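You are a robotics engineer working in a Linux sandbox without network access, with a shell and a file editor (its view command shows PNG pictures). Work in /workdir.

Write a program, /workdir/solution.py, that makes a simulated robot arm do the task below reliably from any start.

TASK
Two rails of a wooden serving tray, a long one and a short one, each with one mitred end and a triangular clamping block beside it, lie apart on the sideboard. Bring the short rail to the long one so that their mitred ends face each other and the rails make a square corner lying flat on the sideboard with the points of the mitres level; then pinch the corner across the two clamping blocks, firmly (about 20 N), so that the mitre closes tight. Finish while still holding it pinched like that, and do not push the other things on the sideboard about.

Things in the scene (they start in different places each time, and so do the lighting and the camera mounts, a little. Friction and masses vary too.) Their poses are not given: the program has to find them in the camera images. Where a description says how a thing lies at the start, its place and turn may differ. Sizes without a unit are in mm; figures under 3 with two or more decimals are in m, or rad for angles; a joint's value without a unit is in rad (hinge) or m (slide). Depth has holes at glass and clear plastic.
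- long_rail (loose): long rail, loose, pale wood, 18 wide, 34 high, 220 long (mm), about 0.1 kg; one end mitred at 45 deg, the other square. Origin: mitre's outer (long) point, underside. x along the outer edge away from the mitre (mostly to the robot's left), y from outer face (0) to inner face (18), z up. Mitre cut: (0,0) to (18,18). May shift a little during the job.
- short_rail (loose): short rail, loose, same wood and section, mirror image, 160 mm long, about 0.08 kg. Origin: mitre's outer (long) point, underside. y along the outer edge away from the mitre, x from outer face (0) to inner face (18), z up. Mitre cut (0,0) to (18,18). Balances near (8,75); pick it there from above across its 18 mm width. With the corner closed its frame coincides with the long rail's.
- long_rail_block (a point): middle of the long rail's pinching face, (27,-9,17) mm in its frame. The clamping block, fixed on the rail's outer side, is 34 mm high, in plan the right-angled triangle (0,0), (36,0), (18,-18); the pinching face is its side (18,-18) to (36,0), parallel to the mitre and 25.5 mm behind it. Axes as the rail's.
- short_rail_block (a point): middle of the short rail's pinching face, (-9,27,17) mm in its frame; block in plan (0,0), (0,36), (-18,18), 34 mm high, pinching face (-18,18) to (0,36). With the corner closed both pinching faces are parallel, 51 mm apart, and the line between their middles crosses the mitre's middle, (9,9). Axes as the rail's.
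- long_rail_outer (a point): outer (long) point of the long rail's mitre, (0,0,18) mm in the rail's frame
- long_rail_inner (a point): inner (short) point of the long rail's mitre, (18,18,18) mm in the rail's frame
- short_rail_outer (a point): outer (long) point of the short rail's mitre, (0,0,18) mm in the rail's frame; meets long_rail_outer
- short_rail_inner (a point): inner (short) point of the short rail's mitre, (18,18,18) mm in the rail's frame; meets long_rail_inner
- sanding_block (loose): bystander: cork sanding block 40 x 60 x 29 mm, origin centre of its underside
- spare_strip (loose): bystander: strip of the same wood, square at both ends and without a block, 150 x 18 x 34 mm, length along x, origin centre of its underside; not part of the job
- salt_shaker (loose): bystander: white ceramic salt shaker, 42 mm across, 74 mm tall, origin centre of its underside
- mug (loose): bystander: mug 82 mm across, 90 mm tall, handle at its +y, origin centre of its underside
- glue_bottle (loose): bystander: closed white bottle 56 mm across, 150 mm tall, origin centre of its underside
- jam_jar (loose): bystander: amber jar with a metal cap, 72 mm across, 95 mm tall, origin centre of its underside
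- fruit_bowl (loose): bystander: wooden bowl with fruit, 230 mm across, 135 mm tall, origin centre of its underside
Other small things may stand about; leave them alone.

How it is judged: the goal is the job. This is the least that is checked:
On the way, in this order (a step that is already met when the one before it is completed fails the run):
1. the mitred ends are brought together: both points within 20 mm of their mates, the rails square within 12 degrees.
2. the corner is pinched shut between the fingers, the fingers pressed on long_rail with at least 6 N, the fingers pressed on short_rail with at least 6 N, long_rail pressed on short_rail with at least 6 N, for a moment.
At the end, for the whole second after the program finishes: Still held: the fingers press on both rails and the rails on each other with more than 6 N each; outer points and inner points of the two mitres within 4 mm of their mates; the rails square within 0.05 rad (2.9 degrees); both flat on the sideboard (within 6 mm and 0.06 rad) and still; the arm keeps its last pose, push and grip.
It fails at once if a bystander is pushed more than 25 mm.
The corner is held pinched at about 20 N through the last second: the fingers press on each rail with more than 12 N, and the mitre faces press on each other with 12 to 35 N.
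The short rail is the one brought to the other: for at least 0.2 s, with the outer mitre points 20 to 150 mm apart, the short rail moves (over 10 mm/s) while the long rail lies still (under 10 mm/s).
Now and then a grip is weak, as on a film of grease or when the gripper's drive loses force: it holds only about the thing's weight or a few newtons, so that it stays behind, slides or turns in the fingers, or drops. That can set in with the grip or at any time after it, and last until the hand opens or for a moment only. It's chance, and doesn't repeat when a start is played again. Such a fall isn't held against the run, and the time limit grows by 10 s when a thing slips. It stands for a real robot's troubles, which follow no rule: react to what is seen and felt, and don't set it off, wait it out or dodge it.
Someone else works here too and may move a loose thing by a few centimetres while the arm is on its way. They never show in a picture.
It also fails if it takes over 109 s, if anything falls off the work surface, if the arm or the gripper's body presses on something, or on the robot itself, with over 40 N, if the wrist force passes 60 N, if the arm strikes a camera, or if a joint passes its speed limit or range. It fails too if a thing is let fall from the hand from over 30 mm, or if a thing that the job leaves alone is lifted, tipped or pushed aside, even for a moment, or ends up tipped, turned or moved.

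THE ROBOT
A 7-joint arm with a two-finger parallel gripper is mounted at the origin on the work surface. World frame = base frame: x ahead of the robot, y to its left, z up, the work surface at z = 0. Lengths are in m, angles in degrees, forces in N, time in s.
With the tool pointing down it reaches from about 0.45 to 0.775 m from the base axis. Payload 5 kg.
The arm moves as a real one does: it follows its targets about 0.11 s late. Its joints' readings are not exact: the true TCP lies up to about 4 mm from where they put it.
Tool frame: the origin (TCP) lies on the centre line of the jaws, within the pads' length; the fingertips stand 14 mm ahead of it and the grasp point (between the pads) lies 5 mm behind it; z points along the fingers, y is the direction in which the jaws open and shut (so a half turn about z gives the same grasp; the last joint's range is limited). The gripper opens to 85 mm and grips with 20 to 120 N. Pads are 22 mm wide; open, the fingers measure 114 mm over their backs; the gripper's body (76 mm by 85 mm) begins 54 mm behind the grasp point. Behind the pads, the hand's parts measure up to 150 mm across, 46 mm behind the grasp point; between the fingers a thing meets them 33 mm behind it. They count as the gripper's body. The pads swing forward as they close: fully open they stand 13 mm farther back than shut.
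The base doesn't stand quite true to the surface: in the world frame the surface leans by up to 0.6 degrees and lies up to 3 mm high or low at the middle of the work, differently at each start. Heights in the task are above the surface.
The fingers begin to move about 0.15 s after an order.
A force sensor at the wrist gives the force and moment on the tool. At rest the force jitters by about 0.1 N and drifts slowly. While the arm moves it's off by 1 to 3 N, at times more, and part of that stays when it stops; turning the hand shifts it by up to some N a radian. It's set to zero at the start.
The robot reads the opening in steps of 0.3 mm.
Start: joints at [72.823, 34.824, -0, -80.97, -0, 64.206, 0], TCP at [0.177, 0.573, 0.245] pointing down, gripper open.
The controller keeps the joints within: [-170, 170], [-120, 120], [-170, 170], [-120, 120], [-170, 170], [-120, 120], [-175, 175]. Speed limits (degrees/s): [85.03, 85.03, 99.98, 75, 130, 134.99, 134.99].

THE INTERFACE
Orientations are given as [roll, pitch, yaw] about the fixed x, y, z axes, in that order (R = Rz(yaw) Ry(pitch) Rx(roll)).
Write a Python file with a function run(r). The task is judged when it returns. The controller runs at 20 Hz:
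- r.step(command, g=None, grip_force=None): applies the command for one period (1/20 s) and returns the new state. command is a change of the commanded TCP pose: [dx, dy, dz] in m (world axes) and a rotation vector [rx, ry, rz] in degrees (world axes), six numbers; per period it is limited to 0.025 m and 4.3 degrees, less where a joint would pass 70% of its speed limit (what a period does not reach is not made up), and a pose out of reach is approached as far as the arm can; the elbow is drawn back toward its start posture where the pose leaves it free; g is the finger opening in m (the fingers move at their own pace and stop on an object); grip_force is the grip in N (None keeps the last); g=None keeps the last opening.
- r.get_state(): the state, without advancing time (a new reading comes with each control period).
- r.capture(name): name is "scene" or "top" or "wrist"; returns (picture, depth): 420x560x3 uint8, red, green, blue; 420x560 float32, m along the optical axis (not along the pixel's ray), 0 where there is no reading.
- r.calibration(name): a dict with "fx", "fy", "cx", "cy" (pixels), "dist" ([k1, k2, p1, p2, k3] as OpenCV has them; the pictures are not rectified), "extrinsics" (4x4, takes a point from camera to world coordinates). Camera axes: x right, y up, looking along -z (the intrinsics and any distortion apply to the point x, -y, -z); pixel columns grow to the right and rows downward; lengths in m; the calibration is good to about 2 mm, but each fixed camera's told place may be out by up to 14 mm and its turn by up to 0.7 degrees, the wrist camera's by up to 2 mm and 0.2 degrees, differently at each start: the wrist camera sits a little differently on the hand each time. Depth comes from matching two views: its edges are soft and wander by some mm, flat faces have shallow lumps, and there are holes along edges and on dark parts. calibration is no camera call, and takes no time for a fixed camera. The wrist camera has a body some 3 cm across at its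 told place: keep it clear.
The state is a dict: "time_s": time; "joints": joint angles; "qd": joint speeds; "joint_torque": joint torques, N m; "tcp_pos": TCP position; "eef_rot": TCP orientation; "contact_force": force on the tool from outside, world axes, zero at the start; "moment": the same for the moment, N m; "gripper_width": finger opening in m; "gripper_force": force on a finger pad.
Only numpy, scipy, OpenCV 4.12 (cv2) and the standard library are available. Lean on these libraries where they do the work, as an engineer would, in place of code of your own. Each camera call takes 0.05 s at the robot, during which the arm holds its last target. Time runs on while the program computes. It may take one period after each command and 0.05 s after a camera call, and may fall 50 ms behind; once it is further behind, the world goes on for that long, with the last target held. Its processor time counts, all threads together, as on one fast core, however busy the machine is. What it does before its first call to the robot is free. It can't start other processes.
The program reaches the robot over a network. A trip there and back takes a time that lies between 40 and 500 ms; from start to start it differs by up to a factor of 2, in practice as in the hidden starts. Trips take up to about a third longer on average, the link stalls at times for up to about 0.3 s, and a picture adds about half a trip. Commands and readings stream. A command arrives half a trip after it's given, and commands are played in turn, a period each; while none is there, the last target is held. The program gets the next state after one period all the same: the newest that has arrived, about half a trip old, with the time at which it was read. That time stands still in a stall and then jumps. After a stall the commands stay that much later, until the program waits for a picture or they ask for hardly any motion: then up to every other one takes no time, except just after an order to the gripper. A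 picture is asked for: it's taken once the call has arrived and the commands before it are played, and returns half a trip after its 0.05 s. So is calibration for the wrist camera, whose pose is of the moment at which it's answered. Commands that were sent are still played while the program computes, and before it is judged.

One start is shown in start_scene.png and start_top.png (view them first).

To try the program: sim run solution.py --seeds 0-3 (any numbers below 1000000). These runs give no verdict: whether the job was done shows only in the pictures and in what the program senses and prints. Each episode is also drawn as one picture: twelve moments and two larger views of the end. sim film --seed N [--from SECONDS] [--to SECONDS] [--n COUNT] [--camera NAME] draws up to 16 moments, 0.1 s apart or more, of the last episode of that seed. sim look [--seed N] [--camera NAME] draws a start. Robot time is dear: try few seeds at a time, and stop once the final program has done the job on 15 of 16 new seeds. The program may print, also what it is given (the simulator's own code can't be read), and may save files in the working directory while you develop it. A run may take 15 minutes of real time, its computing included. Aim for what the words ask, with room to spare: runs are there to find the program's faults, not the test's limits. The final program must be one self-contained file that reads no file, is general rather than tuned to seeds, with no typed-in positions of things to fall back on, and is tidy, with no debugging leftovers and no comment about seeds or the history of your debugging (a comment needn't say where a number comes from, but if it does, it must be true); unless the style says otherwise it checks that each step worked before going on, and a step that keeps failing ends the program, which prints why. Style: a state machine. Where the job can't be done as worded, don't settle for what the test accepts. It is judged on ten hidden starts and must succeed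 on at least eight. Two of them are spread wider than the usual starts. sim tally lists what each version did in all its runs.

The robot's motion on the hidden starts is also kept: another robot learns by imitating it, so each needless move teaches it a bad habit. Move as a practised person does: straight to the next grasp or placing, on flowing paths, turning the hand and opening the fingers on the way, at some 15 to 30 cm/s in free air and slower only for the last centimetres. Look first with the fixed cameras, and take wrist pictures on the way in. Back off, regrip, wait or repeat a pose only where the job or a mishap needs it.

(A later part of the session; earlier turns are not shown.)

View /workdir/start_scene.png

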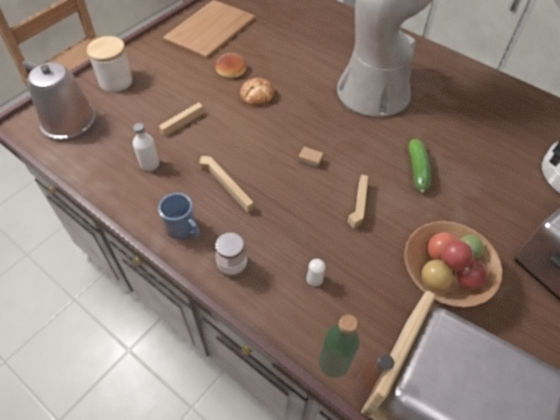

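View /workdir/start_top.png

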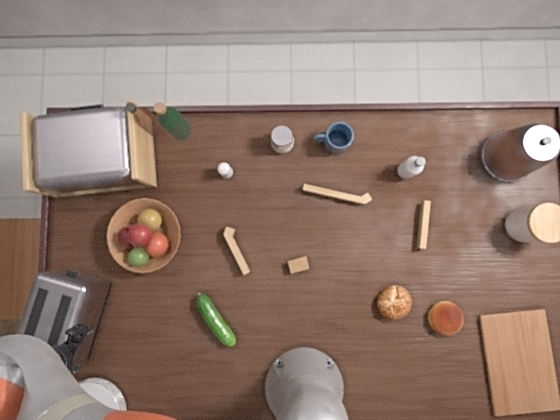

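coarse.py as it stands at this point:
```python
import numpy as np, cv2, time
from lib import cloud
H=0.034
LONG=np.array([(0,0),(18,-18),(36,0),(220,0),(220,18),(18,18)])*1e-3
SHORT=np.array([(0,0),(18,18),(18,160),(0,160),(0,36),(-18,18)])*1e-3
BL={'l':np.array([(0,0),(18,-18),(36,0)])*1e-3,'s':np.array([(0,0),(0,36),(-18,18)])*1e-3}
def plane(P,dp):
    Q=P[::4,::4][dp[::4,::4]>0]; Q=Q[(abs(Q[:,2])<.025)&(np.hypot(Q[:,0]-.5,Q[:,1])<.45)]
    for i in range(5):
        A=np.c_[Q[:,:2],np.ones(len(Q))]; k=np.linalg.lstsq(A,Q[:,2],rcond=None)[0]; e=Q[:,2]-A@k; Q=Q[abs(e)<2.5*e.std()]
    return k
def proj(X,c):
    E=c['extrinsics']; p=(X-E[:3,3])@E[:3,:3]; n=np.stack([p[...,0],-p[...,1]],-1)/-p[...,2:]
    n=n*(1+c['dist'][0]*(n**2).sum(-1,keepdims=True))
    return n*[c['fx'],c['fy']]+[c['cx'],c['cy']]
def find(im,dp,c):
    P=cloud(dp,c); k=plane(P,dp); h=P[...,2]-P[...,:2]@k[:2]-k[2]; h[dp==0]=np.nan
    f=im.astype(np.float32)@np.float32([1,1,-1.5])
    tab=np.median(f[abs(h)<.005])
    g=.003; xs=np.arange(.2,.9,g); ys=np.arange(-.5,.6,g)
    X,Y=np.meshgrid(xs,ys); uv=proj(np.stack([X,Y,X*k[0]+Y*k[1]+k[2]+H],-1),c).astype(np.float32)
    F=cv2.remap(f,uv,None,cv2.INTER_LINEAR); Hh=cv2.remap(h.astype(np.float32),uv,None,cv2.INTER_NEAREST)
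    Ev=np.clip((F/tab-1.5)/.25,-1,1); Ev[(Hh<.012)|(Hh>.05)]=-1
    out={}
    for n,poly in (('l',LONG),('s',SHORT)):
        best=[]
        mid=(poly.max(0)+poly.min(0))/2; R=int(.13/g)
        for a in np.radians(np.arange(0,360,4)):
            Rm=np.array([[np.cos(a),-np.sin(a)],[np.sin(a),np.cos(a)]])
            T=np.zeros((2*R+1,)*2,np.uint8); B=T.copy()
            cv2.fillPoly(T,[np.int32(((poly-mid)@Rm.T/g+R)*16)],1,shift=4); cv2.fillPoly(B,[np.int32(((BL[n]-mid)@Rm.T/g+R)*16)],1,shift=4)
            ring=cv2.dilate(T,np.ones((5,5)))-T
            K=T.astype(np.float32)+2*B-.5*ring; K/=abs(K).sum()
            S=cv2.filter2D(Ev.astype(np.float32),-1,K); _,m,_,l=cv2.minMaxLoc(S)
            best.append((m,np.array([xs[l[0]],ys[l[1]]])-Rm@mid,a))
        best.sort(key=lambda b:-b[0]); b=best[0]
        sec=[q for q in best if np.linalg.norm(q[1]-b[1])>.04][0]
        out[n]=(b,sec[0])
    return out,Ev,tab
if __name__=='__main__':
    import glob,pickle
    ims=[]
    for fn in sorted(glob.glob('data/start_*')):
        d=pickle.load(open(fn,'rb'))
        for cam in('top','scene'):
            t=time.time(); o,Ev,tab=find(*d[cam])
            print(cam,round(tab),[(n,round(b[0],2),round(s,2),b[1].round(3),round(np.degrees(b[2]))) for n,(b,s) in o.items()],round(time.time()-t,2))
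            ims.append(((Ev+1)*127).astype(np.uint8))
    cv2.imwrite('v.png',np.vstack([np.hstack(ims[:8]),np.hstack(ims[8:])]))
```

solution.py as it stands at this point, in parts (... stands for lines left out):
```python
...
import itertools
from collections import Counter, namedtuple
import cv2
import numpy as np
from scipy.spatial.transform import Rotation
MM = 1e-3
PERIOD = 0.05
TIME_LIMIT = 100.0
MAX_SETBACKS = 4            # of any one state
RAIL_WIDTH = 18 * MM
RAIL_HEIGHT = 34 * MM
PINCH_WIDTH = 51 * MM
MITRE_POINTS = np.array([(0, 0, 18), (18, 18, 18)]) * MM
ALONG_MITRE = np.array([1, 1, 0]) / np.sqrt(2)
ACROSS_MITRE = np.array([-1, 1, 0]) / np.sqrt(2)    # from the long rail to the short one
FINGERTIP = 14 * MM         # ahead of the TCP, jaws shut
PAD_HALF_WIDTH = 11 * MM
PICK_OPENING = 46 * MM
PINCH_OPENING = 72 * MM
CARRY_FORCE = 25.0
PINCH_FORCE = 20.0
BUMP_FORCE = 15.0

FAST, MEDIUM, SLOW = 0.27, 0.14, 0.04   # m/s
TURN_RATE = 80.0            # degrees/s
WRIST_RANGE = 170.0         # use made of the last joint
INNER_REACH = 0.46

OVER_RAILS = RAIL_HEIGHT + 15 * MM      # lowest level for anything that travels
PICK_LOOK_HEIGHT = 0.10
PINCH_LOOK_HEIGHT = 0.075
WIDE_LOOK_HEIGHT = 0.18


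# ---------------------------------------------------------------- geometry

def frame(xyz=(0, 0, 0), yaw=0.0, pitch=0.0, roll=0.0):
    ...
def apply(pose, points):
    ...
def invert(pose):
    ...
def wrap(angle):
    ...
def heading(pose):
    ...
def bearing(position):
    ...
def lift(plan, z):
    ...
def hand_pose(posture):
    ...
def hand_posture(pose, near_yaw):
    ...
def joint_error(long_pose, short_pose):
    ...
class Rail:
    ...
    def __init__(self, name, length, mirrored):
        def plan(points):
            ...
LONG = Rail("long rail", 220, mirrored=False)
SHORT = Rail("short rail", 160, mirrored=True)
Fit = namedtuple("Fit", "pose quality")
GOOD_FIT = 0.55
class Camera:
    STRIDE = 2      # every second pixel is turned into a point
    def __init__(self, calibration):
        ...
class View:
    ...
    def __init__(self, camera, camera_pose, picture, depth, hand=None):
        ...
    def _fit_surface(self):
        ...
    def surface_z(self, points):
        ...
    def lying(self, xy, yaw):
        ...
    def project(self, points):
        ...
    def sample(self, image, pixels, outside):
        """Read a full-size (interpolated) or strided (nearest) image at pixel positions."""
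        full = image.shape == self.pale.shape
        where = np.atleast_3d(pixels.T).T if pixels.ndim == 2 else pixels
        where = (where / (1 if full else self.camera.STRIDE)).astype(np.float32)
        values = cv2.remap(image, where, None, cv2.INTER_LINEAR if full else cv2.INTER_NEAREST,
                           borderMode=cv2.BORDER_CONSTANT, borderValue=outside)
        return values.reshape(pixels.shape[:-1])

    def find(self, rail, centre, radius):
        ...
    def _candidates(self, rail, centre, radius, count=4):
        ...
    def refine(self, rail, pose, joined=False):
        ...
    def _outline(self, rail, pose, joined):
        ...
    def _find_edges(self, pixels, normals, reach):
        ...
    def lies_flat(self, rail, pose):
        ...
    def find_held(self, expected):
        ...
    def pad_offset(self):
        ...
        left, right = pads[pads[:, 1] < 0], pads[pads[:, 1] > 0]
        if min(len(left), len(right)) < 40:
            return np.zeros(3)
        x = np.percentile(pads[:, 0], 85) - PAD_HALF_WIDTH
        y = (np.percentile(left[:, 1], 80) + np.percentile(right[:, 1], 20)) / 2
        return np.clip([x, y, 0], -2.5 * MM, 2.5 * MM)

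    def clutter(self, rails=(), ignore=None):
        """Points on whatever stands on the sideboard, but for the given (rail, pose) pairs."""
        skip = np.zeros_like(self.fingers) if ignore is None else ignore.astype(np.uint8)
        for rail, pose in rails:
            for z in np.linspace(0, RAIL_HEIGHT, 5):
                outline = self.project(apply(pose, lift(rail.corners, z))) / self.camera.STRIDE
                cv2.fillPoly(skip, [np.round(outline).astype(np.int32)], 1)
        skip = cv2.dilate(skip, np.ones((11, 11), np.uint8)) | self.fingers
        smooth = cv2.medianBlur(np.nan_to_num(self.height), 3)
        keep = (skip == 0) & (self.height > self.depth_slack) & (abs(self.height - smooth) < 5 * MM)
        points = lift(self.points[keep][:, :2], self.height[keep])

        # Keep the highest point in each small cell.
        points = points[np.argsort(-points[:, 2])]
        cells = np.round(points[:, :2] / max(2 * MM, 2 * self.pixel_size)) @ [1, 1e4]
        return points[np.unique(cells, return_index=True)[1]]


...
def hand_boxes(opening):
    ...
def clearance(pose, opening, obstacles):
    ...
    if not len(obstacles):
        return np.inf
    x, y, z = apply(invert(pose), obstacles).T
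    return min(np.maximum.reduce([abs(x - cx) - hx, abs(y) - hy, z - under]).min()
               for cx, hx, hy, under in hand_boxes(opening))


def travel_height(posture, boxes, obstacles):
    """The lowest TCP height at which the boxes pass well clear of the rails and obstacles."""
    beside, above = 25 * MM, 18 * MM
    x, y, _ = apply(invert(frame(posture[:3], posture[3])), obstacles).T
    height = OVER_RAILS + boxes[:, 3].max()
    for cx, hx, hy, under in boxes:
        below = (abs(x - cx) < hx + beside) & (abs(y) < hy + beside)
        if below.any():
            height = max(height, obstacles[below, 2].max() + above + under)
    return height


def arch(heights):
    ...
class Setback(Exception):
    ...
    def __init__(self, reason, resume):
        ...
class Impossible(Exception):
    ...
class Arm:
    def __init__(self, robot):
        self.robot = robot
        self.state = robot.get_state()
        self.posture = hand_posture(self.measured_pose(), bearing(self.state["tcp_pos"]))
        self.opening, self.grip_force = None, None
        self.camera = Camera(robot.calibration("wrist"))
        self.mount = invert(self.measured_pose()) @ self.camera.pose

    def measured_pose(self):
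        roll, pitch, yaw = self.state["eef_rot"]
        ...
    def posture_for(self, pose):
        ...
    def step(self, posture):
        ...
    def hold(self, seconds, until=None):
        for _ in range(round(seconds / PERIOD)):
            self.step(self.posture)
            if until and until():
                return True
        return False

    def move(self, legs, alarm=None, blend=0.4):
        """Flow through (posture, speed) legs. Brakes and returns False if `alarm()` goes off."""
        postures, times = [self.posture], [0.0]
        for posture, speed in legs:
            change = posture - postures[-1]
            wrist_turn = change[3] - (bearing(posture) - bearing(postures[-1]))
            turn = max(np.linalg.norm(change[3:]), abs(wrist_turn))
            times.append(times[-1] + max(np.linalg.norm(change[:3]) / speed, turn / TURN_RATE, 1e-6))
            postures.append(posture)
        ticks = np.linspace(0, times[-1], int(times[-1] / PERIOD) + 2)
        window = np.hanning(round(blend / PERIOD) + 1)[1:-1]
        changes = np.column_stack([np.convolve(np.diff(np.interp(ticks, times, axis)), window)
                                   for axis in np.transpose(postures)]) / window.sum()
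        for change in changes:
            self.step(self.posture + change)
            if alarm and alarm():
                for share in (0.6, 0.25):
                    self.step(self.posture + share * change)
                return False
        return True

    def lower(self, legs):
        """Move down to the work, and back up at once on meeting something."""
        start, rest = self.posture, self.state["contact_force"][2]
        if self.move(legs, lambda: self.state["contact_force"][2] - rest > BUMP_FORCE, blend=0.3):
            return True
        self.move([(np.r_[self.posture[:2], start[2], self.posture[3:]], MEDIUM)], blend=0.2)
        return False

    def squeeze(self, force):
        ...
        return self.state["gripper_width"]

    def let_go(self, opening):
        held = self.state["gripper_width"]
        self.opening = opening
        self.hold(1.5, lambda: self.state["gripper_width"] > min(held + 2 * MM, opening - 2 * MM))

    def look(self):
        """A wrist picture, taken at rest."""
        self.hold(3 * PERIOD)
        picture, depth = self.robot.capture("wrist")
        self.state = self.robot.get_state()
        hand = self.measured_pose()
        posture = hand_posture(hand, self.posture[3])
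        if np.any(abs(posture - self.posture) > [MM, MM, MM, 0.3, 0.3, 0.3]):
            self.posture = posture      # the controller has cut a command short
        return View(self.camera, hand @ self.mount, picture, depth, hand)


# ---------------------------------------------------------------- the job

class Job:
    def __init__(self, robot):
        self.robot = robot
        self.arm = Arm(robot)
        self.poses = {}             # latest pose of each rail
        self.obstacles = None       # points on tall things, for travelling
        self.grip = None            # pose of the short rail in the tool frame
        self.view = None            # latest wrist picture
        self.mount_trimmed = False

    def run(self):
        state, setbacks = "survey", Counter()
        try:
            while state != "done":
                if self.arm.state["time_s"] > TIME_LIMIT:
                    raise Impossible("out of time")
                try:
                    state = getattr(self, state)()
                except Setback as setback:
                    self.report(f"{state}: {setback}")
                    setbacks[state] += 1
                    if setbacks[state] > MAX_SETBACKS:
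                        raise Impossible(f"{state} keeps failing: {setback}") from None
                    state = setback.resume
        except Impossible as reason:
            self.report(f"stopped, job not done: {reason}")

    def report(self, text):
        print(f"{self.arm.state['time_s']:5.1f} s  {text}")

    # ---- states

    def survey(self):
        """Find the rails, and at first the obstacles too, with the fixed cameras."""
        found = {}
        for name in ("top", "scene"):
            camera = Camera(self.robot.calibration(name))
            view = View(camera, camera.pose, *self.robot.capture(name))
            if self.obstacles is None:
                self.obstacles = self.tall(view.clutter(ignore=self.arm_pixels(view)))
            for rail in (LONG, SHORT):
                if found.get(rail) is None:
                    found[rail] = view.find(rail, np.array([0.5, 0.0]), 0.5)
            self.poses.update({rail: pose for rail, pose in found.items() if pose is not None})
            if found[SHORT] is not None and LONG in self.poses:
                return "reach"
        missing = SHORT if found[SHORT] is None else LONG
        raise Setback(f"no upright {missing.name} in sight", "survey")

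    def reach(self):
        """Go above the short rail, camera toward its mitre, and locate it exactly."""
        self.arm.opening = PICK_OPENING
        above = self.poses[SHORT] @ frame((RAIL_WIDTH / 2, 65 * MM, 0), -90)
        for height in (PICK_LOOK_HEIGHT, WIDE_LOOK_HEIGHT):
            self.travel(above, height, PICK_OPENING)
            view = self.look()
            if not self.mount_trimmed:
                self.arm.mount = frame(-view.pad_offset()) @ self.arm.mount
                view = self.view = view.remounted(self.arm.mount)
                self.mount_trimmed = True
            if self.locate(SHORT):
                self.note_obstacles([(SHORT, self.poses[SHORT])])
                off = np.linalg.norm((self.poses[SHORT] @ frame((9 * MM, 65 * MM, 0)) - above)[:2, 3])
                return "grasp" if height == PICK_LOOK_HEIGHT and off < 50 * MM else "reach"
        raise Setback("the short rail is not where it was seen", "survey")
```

```bash
cd /workdir; python3 - <<'E'
s=open('solution.py').read()
s=s[:s.index('# ---------------------------------------------------------------- the job')]
s=s.replace('''    def look(self):
        """A wrist picture, taken at rest."""''','''    def look(self):
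        """A wrist picture, taken at rest. The first one also trims the camera mount by the pads."""''')
s=s.replace('''        return View(self.camera, hand @ self.mount, picture, depth, hand)
''','''        if not self.mount_trimmed:
            offset = View(self.camera, hand @ self.mount, picture, depth, hand).pad_offset()
            self.mount, self.mount_trimmed = frame(-offset) @ self.mount, True
        return View(self.camera, hand @ self.mount, picture, depth, hand)
''')
s=s.replace('''@ self.camera.pose

    def measured''','''@ self.camera.pose
        self.mount_trimmed = False

    def measured''')
s=s.replace('''    def move(self, legs, alarm=None, blend=0.4):
        """Flow through (posture, speed) legs. Brakes and returns False if `alarm()` goes off."""''','''    def move(self, legs, alarm=None, blend=0.4, opening=None):
        """Flow through (posture, speed) legs, going to `opening` once the first is done.

        Brakes and returns False if `alarm()` goes off.
        """''')
s=s.replace('''        for change in changes:
            self.step(self.posture + change)
''','''        for tick, change in enumerate(changes):
            if opening is not None and tick * PERIOD >= times[1]:
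                self.opening = opening
            self.step(self.posture + change)
''')
s=s.replace('''    def clutter(self, rails=(), ignore=None):
        """Points on whatever stands on the sideboard, but for the given (rail, pose) pairs."""
        skip = np.zeros_like(self.fingers) if ignore is None else ignore.astype(np.uint8)
''','''    def clutter(self, rails=()):
        """Points (x, y, height) on what stands about, but for the arm and the (rail, pose) pairs."""
        skip = (self.height > TALLEST_THING).astype(np.uint8)
''')
s=s.replace('''PICK_LOOK_HEIGHT =''','''TALLEST_THING = 0.22                    # anything higher is the arm itself
PICK_LOOK_HEIGHT =''',1)
s=s.replace('''def travel_height(''','''def roomiest(options, obstacles, enough=6 * MM):
    """The first (pose, opening) with enough room, or else the one with most; and its room."""
    best, most = None, -np.inf
    for option in options:
        room = clearance(*option, obstacles)
        if room > most + 0.3 * MM:
            best, most = option, room
        if room >= enough:
            break
    return best, most


def travel_height(''')
s+='''# ---------------------------------------------------------------- the job

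def grasp_on(rail_pose, along, height, lean=0.0):
    """Hand pose across the short rail, the camera toward its mitre."""
    return rail_pose @ frame((RAIL_WIDTH / 2, along, height), -90, 0, 180 + lean)


class Job:
    def __init__(self, robot):
        self.robot = robot
        self.arm = Arm(robot)
        self.home = self.arm.measured_pose()
        self.poses = {}             # latest pose of each rail
        self.obstacles = None       # points (x, y, height) on tall things
        self.nearby = None          # points (x, y, z) on all that the wrist camera last saw
        self.level = 0.0            # z of the sideboard under the hand
        self.in_hand = None         # pose of the short rail in the tool frame
        self.jaws = None            # opening with which the fingers last came down
        self.pinch_yaw = None       # of the hand, in the corner's frame

    def run(self):
        state, setbacks = "survey", Counter()
        try:
            while state != "done":
                if self.arm.state["time_s"] > TIME_LIMIT:
                    raise Impossible("out of time")
                try:
                    state = getattr(self, state)()
                except Setback as setback:
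                    self.report(f"{state}: {setback}")
                    setbacks[state] += 1
                    if setbacks[state] > MAX_SETBACKS:
                        raise Impossible(f"{state} keeps failing: {setback}") from None
                    state = setback.resume
        except Impossible as reason:
            self.report(f"stopped, job not done: {reason}")

    # ---- states

    def survey(self):
        """Find the rails, and at first the obstacles too, with the fixed cameras."""
        found = {}
        for name in ("top", "scene"):
            camera = Camera(self.robot.calibration(name))
            view = View(camera, camera.pose, *self.robot.capture(name))
            if self.obstacles is None:
                clutter = view.clutter()
                self.obstacles = clutter[(clutter[:, 2] > RAIL_HEIGHT + 5 * MM)
                                         & (np.hypot(*clutter[:, :2].T) > 0.2)]
            for rail in (LONG, SHORT):
                if found.get(rail) is None:
                    found[rail] = view.find(rail, np.array([0.45, 0.0]), 0.58)
            missing = [rail.name for rail, pose in found.items() if pose is None]
            if not missing:
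                self.poses = found
                return "reach" if self.in_hand is None else "carry"
        raise Setback(f"no upright {missing[0]} in sight", "step_aside")

    def step_aside(self):
        """Take the arm out of the fixed cameras' way."""
        self.travel(self.home, self.home[2, 3])
        return "survey"

    def reach(self):
        """Go above the short rail and locate it exactly."""
        above = grasp_on(self.poses[SHORT], 65 * MM, 0)
        for height in (PICK_LOOK_HEIGHT, WIDE_LOOK_HEIGHT):
            self.travel(above, height, PICK_OPENING)
            view = self.arm.look()
            if self.locate(view, SHORT):
                self.note_surroundings(view, [(SHORT, self.poses[SHORT])])
                miss = invert(above) @ grasp_on(self.poses[SHORT], 65 * MM, 0)
                self.report(f"short rail seen {np.hypot(*miss[:2, 3]) / MM:.0f} mm from where expected")
                if height == PICK_LOOK_HEIGHT and np.hypot(*miss[:2, 3]) < 60 * MM and abs(heading(miss)) < 45:
                    return "descend"
                raise Setback("the short rail has moved", "reach")
        raise Setback("the short rail is not where it was", "survey")

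    def descend(self):
        """Bring the fingers down round the short rail, keeping clear of its neighbours."""
        def awkwardness(option):
            along, height, opening, lean = option
            return abs(along - 75) / 10 + (height - 24) / 6 + (46 - opening) / 12 + abs(lean) / 3

        options = sorted(itertools.product((75, 65, 55), (24, 30, 35), (46, 35, 28), (0, 8, -8, 15, -15)),
                         key=awkwardness)
        options = ((grasp_on(self.poses[SHORT], along * MM, height * MM, lean), opening * MM)
                   for along, height, opening, lean in options)
        (pose, opening), room = roomiest(options, self.nearby)
        if room < -2 * MM:
            raise Impossible("no room for the fingers beside the short rail")
        if not self.come_down(pose, opening):
            raise Setback("the fingers met something above the short rail", "reach")
        return "grip"

    def grip(self):
        width = self.arm.squeeze(CARRY_FORCE)
        if abs(width - RAIL_WIDTH) > 3 * MM:
            self.arm.let_go(self.jaws)
            raise Setback(f"the fingers shut to {width / MM:.1f} mm, not on the rail", "reach")
        if self.arm.state["gripper_force"] < CARRY_FORCE / 2:
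            self.arm.let_go(self.jaws)
            raise Setback("the grip is weak", "grip")
        hand = hand_pose(self.arm.posture)
        _, along, height = apply(invert(self.poses[SHORT]), hand[:3, 3])
        self.in_hand = invert(grasp_on(np.eye(4), along, height))
        return "carry"

    def carry(self):
        """Take the short rail to the open side of the long one's mitre, and see both at once."""
        beside = grasp_on(self.poses[LONG], 63 * MM, 0) @ frame((0, -35 * MM, 0))
        for height in (0.0, WIDE_LOOK_HEIGHT):
            self.travel(beside, height)
            view = self.arm.look()
            self.check_held()
            held = view.find_held(view.hand @ self.in_hand)
            if held is None:
                raise Setback("the short rail sits askew in the fingers", "set_aside")
            self.in_hand = invert(view.hand) @ held
            if self.locate(view, LONG):
                self.note_surroundings(view, [(SHORT, held), (LONG, self.poses[LONG])])
                if height == 0.0:
                    return "place"
                raise Setback("the long rail has moved", "carry")
        raise Setback("the long rail is not where it was", "survey")

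    def set_aside(self):
        """Put the short rail down where the hand is, to grip it afresh."""
        posture = self.arm.posture.copy()
        posture[2] = self.level + self.in_hand[2, 3] + 2 * MM
        self.arm.move([(posture, SLOW)], self.arm.bump_alarm(4.0))
        self.lose_rail()
        self.arm.let_go(PICK_OPENING)
        return "reach"

    def place(self):
        """Set the short rail down with its mitre just short of the long rail's, and let go."""
        def hand_at(gap, height):
            return self.poses[LONG] @ frame(gap * ACROSS_MITRE + (0, 0, height)) @ invert(self.in_hand)

        arm, final = self.arm, hand_at(1 * MM, 0.7 * MM)
        (_, opening), room = roomiest([(final, opening * MM) for opening in (36, 30, 25)], self.nearby)
        if room < -2 * MM:
            raise Impossible("something stands where the short rail belongs")

        legs = [(arm.posture_for(hand_at(5 * MM, 10 * MM)), MEDIUM), (arm.posture_for(final), SLOW)]
        held = hand_pose(arm.posture) @ self.in_hand
        gap, _, skew = joint_error(self.poses[LONG], held)
        if gap < 6 * MM or abs(skew) > 10:      # get clear of the long rail before coming down
            legs.insert(0, (arm.posture_for(hand_at(10 * MM, OVER_RAILS)), MEDIUM))
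        arrived = arm.lower(legs)
        self.check_held()
        if not arrived:
            raise Setback("the short rail met something on the way down", "carry")
        self.poses[SHORT], self.in_hand = final @ self.in_hand, None
        arm.let_go(opening)
        return "inspect"

    def inspect(self):
        """Go above the corner and check how the rails lie."""
        (pose, _), _ = roomiest([(self.pinch_pose(yaw, 18 * MM), PINCH_OPENING) for yaw in (-135, 45)],
                                self.obstacles, enough=15 * MM)
        self.pinch_yaw = heading(invert(self.poses[LONG]) @ pose)
        self.travel(pose, PINCH_LOOK_HEIGHT, PINCH_OPENING)
        view = self.arm.look()
        for rail in (LONG, SHORT):
            fit = view.refine(rail, view.lying(self.poses[rail][:2, 3], heading(self.poses[rail])), joined=True)
            if fit.quality > GOOD_FIT and view.lies_flat(rail, fit.pose):
                self.poses[rail] = fit.pose
            elif not self.locate(view, rail):
                raise Setback(f"the {rail.name} is not at the corner", "reach")
        self.note_surroundings(view, self.poses.items())
        gap, step, skew = self.describe_joint("laid")
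        if gap > 7 * MM or abs(step) > 2 * MM or abs(skew) > 3:
            raise Setback("the mitres do not line up", "reach")
        return "straddle"

    def straddle(self):
        """Bring the fingers down beside the two blocks."""
        options = [(self.pinch_pose(self.pinch_yaw, height * MM), opening)
                   for height in (18, 25, 31) for opening in (PINCH_OPENING, PINCH_OPENING - 8 * MM)]
        (pose, opening), room = roomiest(options, self.nearby)
        if room < -2 * MM:
            raise Impossible("no room for the fingers beside the blocks")
        if not self.come_down(pose, opening):
            raise Setback("the fingers met something above the corner", "inspect")
        return "pinch"

    def pinch(self):
        """Pinch the corner shut, and check it by sight and by feel."""
        arm = self.arm
        arm.squeeze(PINCH_FORCE)
        view = arm.look()
        width, force = arm.state["gripper_width"], arm.state["gripper_force"]
        self.report(f"pinching with {force:.1f} N at {width / MM:.1f} mm")
        if force < 0.75 * PINCH_FORCE and width > PINCH_WIDTH - 2 * MM:
            arm.let_go(width + 8 * MM)
            raise Setback("the pinch is weak", "pinch")

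        shut = self.corner()
        fits = {rail: view.refine(rail, shut, joined=True) for rail in (LONG, SHORT)}
        self.poses = {rail: fit.pose for rail, fit in fits.items()}
        gap, step, skew = self.describe_joint("pinched")
        if (abs(width - PINCH_WIDTH) > 2 * MM or min(fit.quality for fit in fits.values()) < GOOD_FIT
                or np.hypot(gap, step) > 2.5 * MM or abs(skew) > 2):
            arm.let_go(self.jaws)
            raise Setback("the corner has not closed true", "inspect")
        arm.hold(2 * PERIOD)
        if arm.state["gripper_force"] < 0.75 * PINCH_FORCE:
            arm.let_go(width + 8 * MM)
            raise Setback("the pinch has slackened", "pinch")
        self.report("done: holding the corner")
        return "done"

    # ---- shared steps

    def travel(self, pose, height, opening=None):
        """Arch over the obstacles to above `pose`, at `height` or as much higher as they demand."""
        arm = self.arm
        goal = arm.posture_for(pose)
        goal[4:] = 0
        path = np.linspace(arm.posture, goal, 21)
        radii = np.hypot(path[:, 0], path[:, 1])
        path[:, :2] *= (np.maximum(radii, min(INNER_REACH, radii[0], radii[-1])) / radii)[:, None]

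        boxes = hand_boxes(opening or arm.state["gripper_width"])
        if self.in_hand is not None:
            corners = apply(self.in_hand, lift(SHORT.corners, 0))
            low, high = corners.min(axis=0), corners.max(axis=0)
            boxes = np.vstack([boxes, ((low[0] + high[0]) / 2, (high[0] - low[0]) / 2,
                                       max(-low[1], high[1]), high[2])])
        heights = self.level + np.array([travel_height(p, boxes, self.obstacles) for p in path])
        heights[0] = max(heights[0], arm.posture[2])
        heights[-1] = max(heights[-1], self.level + height)
        path[:, 2] = arch(heights)
        legs = [(path[0], MEDIUM)] + [(posture, FAST) for posture in path[1:]]
        arm.move(legs, self.rail_lost, opening=opening)
        self.check_held()

    def come_down(self, pose, opening):
        """Line up above the rails, then go in along the fingers."""
        arm = self.arm
        arm.opening = self.jaws = opening
        rise = self.level + RAIL_HEIGHT + FINGERTIP + 14 * MM - pose[2, 3]
        if clearance(pose, opening, self.nearby) < 20 * MM:
            rise = max(rise, arm.posture[2] - pose[2, 3] - 5 * MM)
        return arm.lower([(arm.posture_for(pose @ frame((0, 0, -back))), speed)
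                          for back, speed in ((rise, MEDIUM), (12 * MM, 0.1), (0, 0.06))])

    def locate(self, view, rail):
        pose = view.find(rail, apply(self.poses[rail], (*rail.anchor, 0)), 0.12)
        if pose is not None:
            self.poses[rail] = pose
        return pose is not None

    def note_surroundings(self, view, rails):
        clutter = view.clutter(rails)
        self.level = view.surface_z(self.arm.posture)
        self.obstacles = np.vstack([self.obstacles, clutter[clutter[:, 2] > RAIL_HEIGHT + 5 * MM]])
        self.nearby = lift(clutter[:, :2], clutter[:, 2] + view.surface_z(clutter))

    def rail_lost(self):
        return self.in_hand is not None and self.arm.state["gripper_width"] < RAIL_WIDTH - 4 * MM

    def check_held(self):
        if self.rail_lost():
            self.lose_rail()
            raise Setback("the short rail has slipped out", "reach")

    def lose_rail(self):
        """Expect the short rail under the place where the hand last had it."""
        pose = self.arm.measured_pose() @ self.in_hand
        self.poses[SHORT], self.in_hand = frame((*pose[:2, 3], self.level), heading(pose)), None

    def corner(self):
        """The frame that the rails will share once they are pinched together."""
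        relative = invert(self.poses[LONG]) @ self.poses[SHORT]
        return self.poses[LONG] @ frame(relative[:3, 3] / 2, heading(relative) / 2)

    def pinch_pose(self, yaw, height):
        """Hand pose across the blocks, a little toward their points so that the pads miss the rails."""
        centre = (RAIL_WIDTH / 2, RAIL_WIDTH / 2, height) - 1.5 * MM * ALONG_MITRE
        return self.corner() @ frame(centre, yaw, 0, 180)

    def describe_joint(self, stage):
        gap, step, skew = joint_error(self.poses[LONG], self.poses[SHORT])
        self.report(f"{stage}: gap {gap / MM:.1f} mm, step {step / MM:.1f} mm, {skew:.1f} degrees off square")
        return gap, step, skew

    def report(self, text):
        print(f"{self.arm.state['time_s']:5.1f} s  {text}")


def run(r):
    Job(r).run()
'''
s=s.replace('''        start, rest = self.posture, self.state["contact_force"][2]
        if self.move(legs, lambda: self.state["contact_force"][2] - rest > BUMP_FORCE, blend=0.3):''','''        start = self.posture
        if self.move(legs, self.bump_alarm(BUMP_FORCE), blend=0.3):''')
s=s.replace('''    def lower(self''','''    def bump_alarm(self, force):
        rest = self.state["contact_force"][2]
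        return lambda: self.state["contact_force"][2] - rest > force

    def lower(self''')
s=s.replace('''        where = np.atleast_3d(pixels.T).T if pixels.ndim == 2 else pixels
''','''        where = pixels[None] if pixels.ndim == 2 else pixels
''')
open('solution.py','w').write(s)
E
cat > t1.py <<'E'
import pickle,glob,time,numpy as np,cv2
from solution import *
np.set_printoptions(precision=4,suppress=True,linewidth=170)
for fn in sorted(glob.glob('data/start_*')):
    d=pickle.load(open(fn,'rb'))
    for n in ('top','scene'):
        t=time.time(); cam=Camera(d[n][2]); v=View(cam,cam.pose,*d[n][:2]); t1=time.time()
        for rail in (LONG,SHORT):
            fs=[v.refine(rail,p) for p in v._candidates(rail,np.array([.45,0]),.58)]
            print(n,rail.name[:5],[(round(float(f.quality),2),int(v.lies_flat(rail,f.pose)),*(f.pose[:2,3]*1e3).round().astype(int).tolist(),round(heading(f.pose))) for f in fs])
        print('   t',round(t1-t,3),round(time.time()-t1,3))
log,pics,_=pickle.load(open(sorted(glob.glob('data/p1_*'))[0],'rb'))
for i,(im,dp,c,s0,s1,s2,cur) in enumerate(pics[1:]):
    cam=Camera(c); r_,p_,y_=s2['eef_rot']; t=time.time(); v=View(cam,cam.pose,im,dp,frame(s2['tcp_pos'],y_,p_,r_))
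    rail,c0=(SHORT,[.52,.15]) if i<3 else (LONG,[.58,-.08])
    fs=[v.refine(rail,p) for p in v._candidates(rail,np.array(c0),.12)]
    print(v.plane,v.pad_offset()*1e3,[(round(float(f.quality),2),int(v.lies_flat(rail,f.pose)),(f.pose[:3,3]*1e3).round(1),round(float(heading(f.pose)),2)) for f in fs],time.time()-t)
E
python3 t1.py
```

```text
top long  [(0.99, 1, 580, -112, 69), (0.0, 1, 646, 107, -111), (0.21, 1, 584, -100, 69), (0.21, 0, 514, 123, 28)]
top short [(1.0, 1, 499, 135, -62), (0.21, 1, 620, -473, 83), (0.29, 1, 459, -435, -98), (0.0, 1, 586, -48, -21)]
   t 0.027 0.295
scene long  [(0.7, 1, 557, -111, 69), (0.0, 1, 623, 111, -111), (0.0, 0, 869, -272, -90), (0.0, 1, 498, 126, 28)]
scene short [(0.77, 1, 478, 136, -62), (0.14, 1, 563, -46, -21), (0.43, 0, 600, -465, 84), (0.29, 1, 617, 46, 159)]
   t 0.014 0.242
top long  [(1.0, 1, 530, -87, 83), (0.0, 1, 540, 141, -97), (1.0, 1, 530, -87, 83), (0.21, 1, 537, 120, -97)]
top short [(0.95, 1, 445, 323, -63), (0.36, 1, 514, -67, -7), (0.36, 1, 369, -309, -105), (0.0, 1, 523, -368, 75)]
   t 0.011 0.205
scene long  [(0.83, 1, 541, -111, 83), (0.0, 1, 551, 120, -97), (0.07, 0, 546, 80, -97), (0.51, 1, 541, -108, 83)]
scene short [(0.73, 1, 456, 302, -62), (0.4, 1, 527, -78, -7), (0.42, 0, 539, -384, 78), (0.14, 1, 530, -57, -7)]
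   t 0.01 0.185
top long  [(0.93, 1, 530, -189, 63), (0.0, 1, 618, 21, -117), (0.14, 1, 617, 19, -117), (0.14, 1, 545, -158, 62)]
top short [(1.0, 1, 400, 344, -76), (0.29, 1, 617, -374, 100), (0.0, 1, 568, 366, 103), (0.29, 1, 602, -43, 155)]
   t 0.012 0.216
scene long  [(0.64, 1, 508, -179, 63), (0.14, 0, 874, -314, -90), (0.0, 1, 599, 34, -118), (0.21, 0, 892, -406, 90)]
scene short [(0.81, 1, 382, 355, -76), (0.14, 1, 520, -116, -28), (0.29, 1, 583, -32, 153), (0.36, 0, 601, -363, 99)]
   t 0.01 0.217
top long  [(0.94, 1, 605, -63, 103), (0.0, 1, 537, 155, -77), (0.14, 1, 597, -31, 102), (0.14, 1, 540, 141, -77)]
top short [(0.99, 1, 452, 219, 1), (0.14, 1, 576, -17, 13), (0.0, 1, 537, -385, 84), (0.39, 1, 565, 95, -165)]
   t 0.01 0.195
scene long  [(0.43, 1, 604, -68, 104), (0.0, 1, 533, 152, -77), (0.07, 1, 539, 126, -77), (0.0, 1, 603, -67, 103)]
scene short [(0.66, 1, 448, 211, 3), (0.28, 1, 575, -22, 14), (0.0, 1, 373, -352, -95), (0.29, 1, 543, -383, 86)]
   t 0.01 0.189
top long  [(0.92, 1, 463, -273, 83), (0.84, 1, 463, -272, 83), (0.14, 1, 472, -42, -97), (0.29, 0, 468, -227, 83)]
top short [(1.0, 1, 472, 387, -120), (0.29, 1, 482, -98, 174), (0.21, 1, 453, -213, -6), (0.14, 1, 404, -394, -89)]
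   t 0.009 0.192
scene long  [(0.75, 1, 466, -264, 84), (0.07, 1, 473, -34, -97), (0.0, 0, 887, -285, -90), (0.0, 0, 888, -267, -91)]
scene short [(0.97, 1, 472, 395, -120), (0.36, 1, 572, -389, 94), (0.14, 1, 454, -199, -6), (0.0, 1, 492, -31, 173)]
   t 0.01 0.186
top long  [(0.99, 1, 593, -138, 69), (0.14, 1, 656, 79, -111), (0.86, 1, 593, -137, 69), (0.21, 1, 380, 261, 112)]
top short [(0.89, 1, 357, 269, 22), (0.21, 1, 648, 18, 162), (0.14, 1, 585, -110, -20), (0.21, 1, 577, -132, -20)]
   t 0.01 0.213
scene long  [(0.71, 1, 597, -149, 70), (0.0, 1, 656, 78, -110), (0.07, 1, 595, -143, 70), (0.29, 1, 650, 61, -110)]
scene short [(0.85, 1, 353, 258, 23), (0.07, 0, 582, -359, 101), (0.27, 1, 599, -81, -20), (0.21, 1, 585, -118, -20)]
   t 0.012 0.176
top long  [(0.98, 1, 510, -127, 81), (0.0, 1, 528, 102, -99), (1.0, 1, 510, -127, 81), (0.14, 1, 525, 88, -98)]
top short [(1.0, 1, 551, 291, -137), (0.21, 0, 585, -429, 102), (0.42, 0, 423, -442, -80), (0.07, 1, 503, -64, -9)]
   t 0.011 0.221
scene long  [(0.86, 1, 495, -114, 81), (0.0, 1, 516, 117, -100), (0.0, 1, 509, 79, -100), (0.43, 1, 501, -75, 80)]
scene short [(0.82, 1, 540, 300, -137), (0.14, 1, 526, 75, 171), (0.07, 1, 487, -50, -9), (0.45, 0, 407, -422, -80)]
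   t 0.013 0.246
top long  [(0.95, 1, 622, -210, 62), (0.0, 1, 713, -1, -118), (0.0, 1, 635, -184, 62), (0.14, 1, 712, -4, -118)]
top short [(0.7, 1, 538, 240, -17), (0.0, 1, 537, -362, 107), (0.21, 1, 699, -61, 153), (0.29, 1, 373, -393, -73)]
   t 0.01 0.198
scene long  [(0.79, 1, 635, -202, 62), (0.29, 1, 728, 11, -118), (0.21, 1, 644, -185, 62), (0.52, 1, 738, 30, -118)]
scene short [(0.95, 1, 552, 245, -16), (0.21, 1, 389, -385, -72), (0.07, 1, 554, -352, 107), (0.07, 1, 617, 402, 163)]
   t 0.011 0.212
[0.0044 0.0021 0.0037] [-1.6786  1.0848  0.    ] [(1.0, 1, array([491.7, 131.4,   6.2]), -61.31), (0.0, 1, array([651., 198.,   7.]), 118.66), (0.0, 1, array([506.9, 139.8,   6.3]), -61.4), (0.07, 1, array([626. , 184.5,   6.9]), 118.74)] 0.035806894302368164
[0.0045 0.0016 0.0035] [-1.5979  1.0712  0.    ] [(1.0, 1, array([491.7, 131.5,   5.9]), -61.24), (0.0, 1, array([647.7, 196.5,   6.8]), 118.72), (0.0, 1, array([506. , 139.5,   6. ]), -61.32), (0.07, 1, array([626.5, 185. ,   6.6]), 118.79)] 0.03285360336303711
[0.0047 0.0008 0.0035] [-1.5358  1.0482  0.    ] [(1.0, 1, array([491.6, 131.5,   5.9]), -61.22), (0.0, 1, array([649. , 197.4,   6.7]), 118.73), (0.0, 1, array([510.1, 141.8,   6. ]), -61.31), (0.07, 1, array([622.9, 183.7,   6.6]), 119.1)] 0.03417229652404785
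[0.0016 0.0055 0.0041] [-1.4967  0.6948  0.    ] [(0.99, 1, array([ 567.9, -114.5,    4.4]), 69.44), (0.99, 1, array([ 567.9, -114.5,    4.4]), 69.45), (0.03, 0, array([601.9,  -3.3,   5. ]), -112.78), (0.14, 0, array([601.5,  26.4,   5.2]), -110.55)] 0.03479123115539551
[0.0039 0.0041 0.0029] [0. 0. 0.] [(0.98, 1, array([ 568.9, -113.4,    4.6]), 69.36), (0.07, 1, array([ 571.6, -106.1,    4.7]), 69.28), (0.14, 0, array([598.4,  16. ,   5.3]), -110.63), (0.14, 0, array([591.6,  -1.8,   5.2]), -110.55)] 0.03175973892211914
```

```bash
cd /workdir; sed -i 's/frame((0, -35 \* MM, 0))/frame((0, 35 * MM, 0))/' solution.py; mkdir -p rec; cat > mkdev.sh <<'E'
cp solution.py dev.py; cat >> dev.py <<'F'

import pickle, os
class Rec:
    def __init__(s,r): s.r=r; s.log=[]
    def step(s,c,g=None,f=None):
        st=s.r.step(c,g,f); s.log.append(('step',(list(c),g,f),st)); return st
    def get_state(s):
        st=s.r.get_state(); s.log.append(('state',None,st)); return st
    def capture(s,n):
        x=s.r.capture(n); s.log.append(('capture',n,x)); return x
    def calibration(s,n):
        x=s.r.calibration(n); s.log.append(('cal',n,x)); return x
def run(r):
    R=Rec(r); job=Job(R); m0=job.arm.mount.copy()
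    try: job.run()
    finally:
        tag='%d'%(job.arm.camera.matrix[0,0]*1000)
        print('rec',tag,'trim',((job.arm.mount-m0)[:2,3]*1e3).round(1))
        pickle.dump(R.log,open('rec/%s.pkl'%tag,'wb'))
F
E
sh mkdev.sh; sim run dev.py --seeds 0-1
```

```text
seed 0: ran (35.14 s, 0.12 s of it while the program computed)
  peaks (forces smoothed over 0.04 s; joint_speed as a share of its limit): {'wrist_N': 6.53, 'joint_speed': 0.52}
  printed:
      4.3 s  short rail seen 9 mm from where expected
      6.7 s  carry: the short rail has slipped out
      7.8 s  short rail seen 2 mm from where expected
     15.7 s  laid: gap 1.3 mm, step 0.3 mm, -0.1 degrees off square
     17.8 s  pinching with 21.4 N at 50.5 mm
     17.8 s  pinched: gap -0.0 mm, step -0.0 mm, 0.0 degrees off square
     18.2 s  pinch: the corner has not closed true
     19.4 s  laid: gap -0.2 mm, step 0.5 mm, -0.1 degrees off square
     21.4 s  pinching with 21.1 N at 50.5 mm
     21.4 s  pinched: gap -0.0 mm, step -0.0 mm, 0.0 degrees off square
     21.9 s  pinch: the corner has not closed true
     23.2 s  laid: gap -0.2 mm, step 0.5 mm, -0.0 degrees off square
     25.4 s  pinching with 21.1 N at 50.5 mm
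     25.4 s  pinched: gap -0.0 mm, step -0.0 mm, 0.0 degrees off square
     25.8 s  pinch: the corner has not closed true
     27.2 s  laid: gap -0.2 mm, step 0.6 mm, -0.0 degrees off square
     29.3 s  pinching with 21.2 N at 50.5 mm
     29.3 s  pinched: gap 0.0 mm, step 0.0 mm, -0.0 degrees off square
     29.7 s  pinch: the corner has not closed true
     31.0 s  laid: gap -0.2 mm, step 0.6 mm, -0.0 degrees off square
     33.2 s  pinching with 21.2 N at 50.5 mm
     33.2 s  pinched: gap 0.0 mm, step -0.0 mm, 0.0 degrees off square
     33.6 s  pinch: the corner has not closed true
     33.6 s  stopped, job not done: pinch keeps failing: the corner has not closed true
    rec 452337 trim [ 1.5 -1.1]
seed 1: ran (37.73 s, 0.23 s of it while the program computed)
  peaks (forces smoothed over 0.04 s; joint_speed as a share of its limit): {'wrist_N': 6.12, 'joint_speed': 0.54}
  printed:
      3.7 s  short rail seen 27 mm from where expected
      9.6 s  carry: the short rail sits askew in the fingers
     12.8 s  short rail seen 1 mm from where expected
     18.8 s  laid: gap 1.5 mm, step -0.1 mm, -0.1 degrees off square
     20.8 s  pinching with 20.8 N at 50.5 mm
     20.8 s  pinched: gap 0.0 mm, step -0.0 mm, -0.0 degrees off square
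     21.2 s  pinch: the corner has not closed true
     22.4 s  laid: gap 0.1 mm, step -0.1 mm, -0.0 degrees off square
     24.5 s  pinching with 20.9 N at 50.5 mm
     24.5 s  pinched: gap -0.0 mm, step 0.0 mm, -0.0 degrees off square
     24.9 s  pinch: the corner has not closed true
     26.2 s  laid: gap 0.1 mm, step 0.0 mm, 0.0 degrees off square
     28.4 s  pinching with 20.9 N at 50.5 mm
     28.4 s  pinched: gap 0.0 mm, step 0.0 mm, 0.0 degrees off square
     28.8 s  pinch: the corner has not closed true
     30.1 s  laid: gap 0.2 mm, step 0.3 mm, 0.1 degrees off square
     32.1 s  pinching with 21.0 N at 50.5 mm
     32.1 s  pinched: gap 0.0 mm, step 0.0 mm, 0.0 degrees off square
     32.5 s  pinch: the corner has not closed true
     33.7 s  laid: gap 0.1 mm, step 0.1 mm, -0.0 degrees off square
     35.8 s  pinching with 21.0 N at 50.5 mm
     35.8 s  pinched: gap -0.0 mm, step -0.0 mm, -0.0 degrees off square
     36.2 s  pinch: the corner has not closed true
     36.2 s  stopped, job not done: pinch keeps failing: the corner has not closed true
    rec 452337 trim [1.4 0.8]
seed 0 drawn, picture: /workdir/pics/film_11_0.png
seed 1 drawn, picture: /workdir/pics/film_11_1.png
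2 run
```

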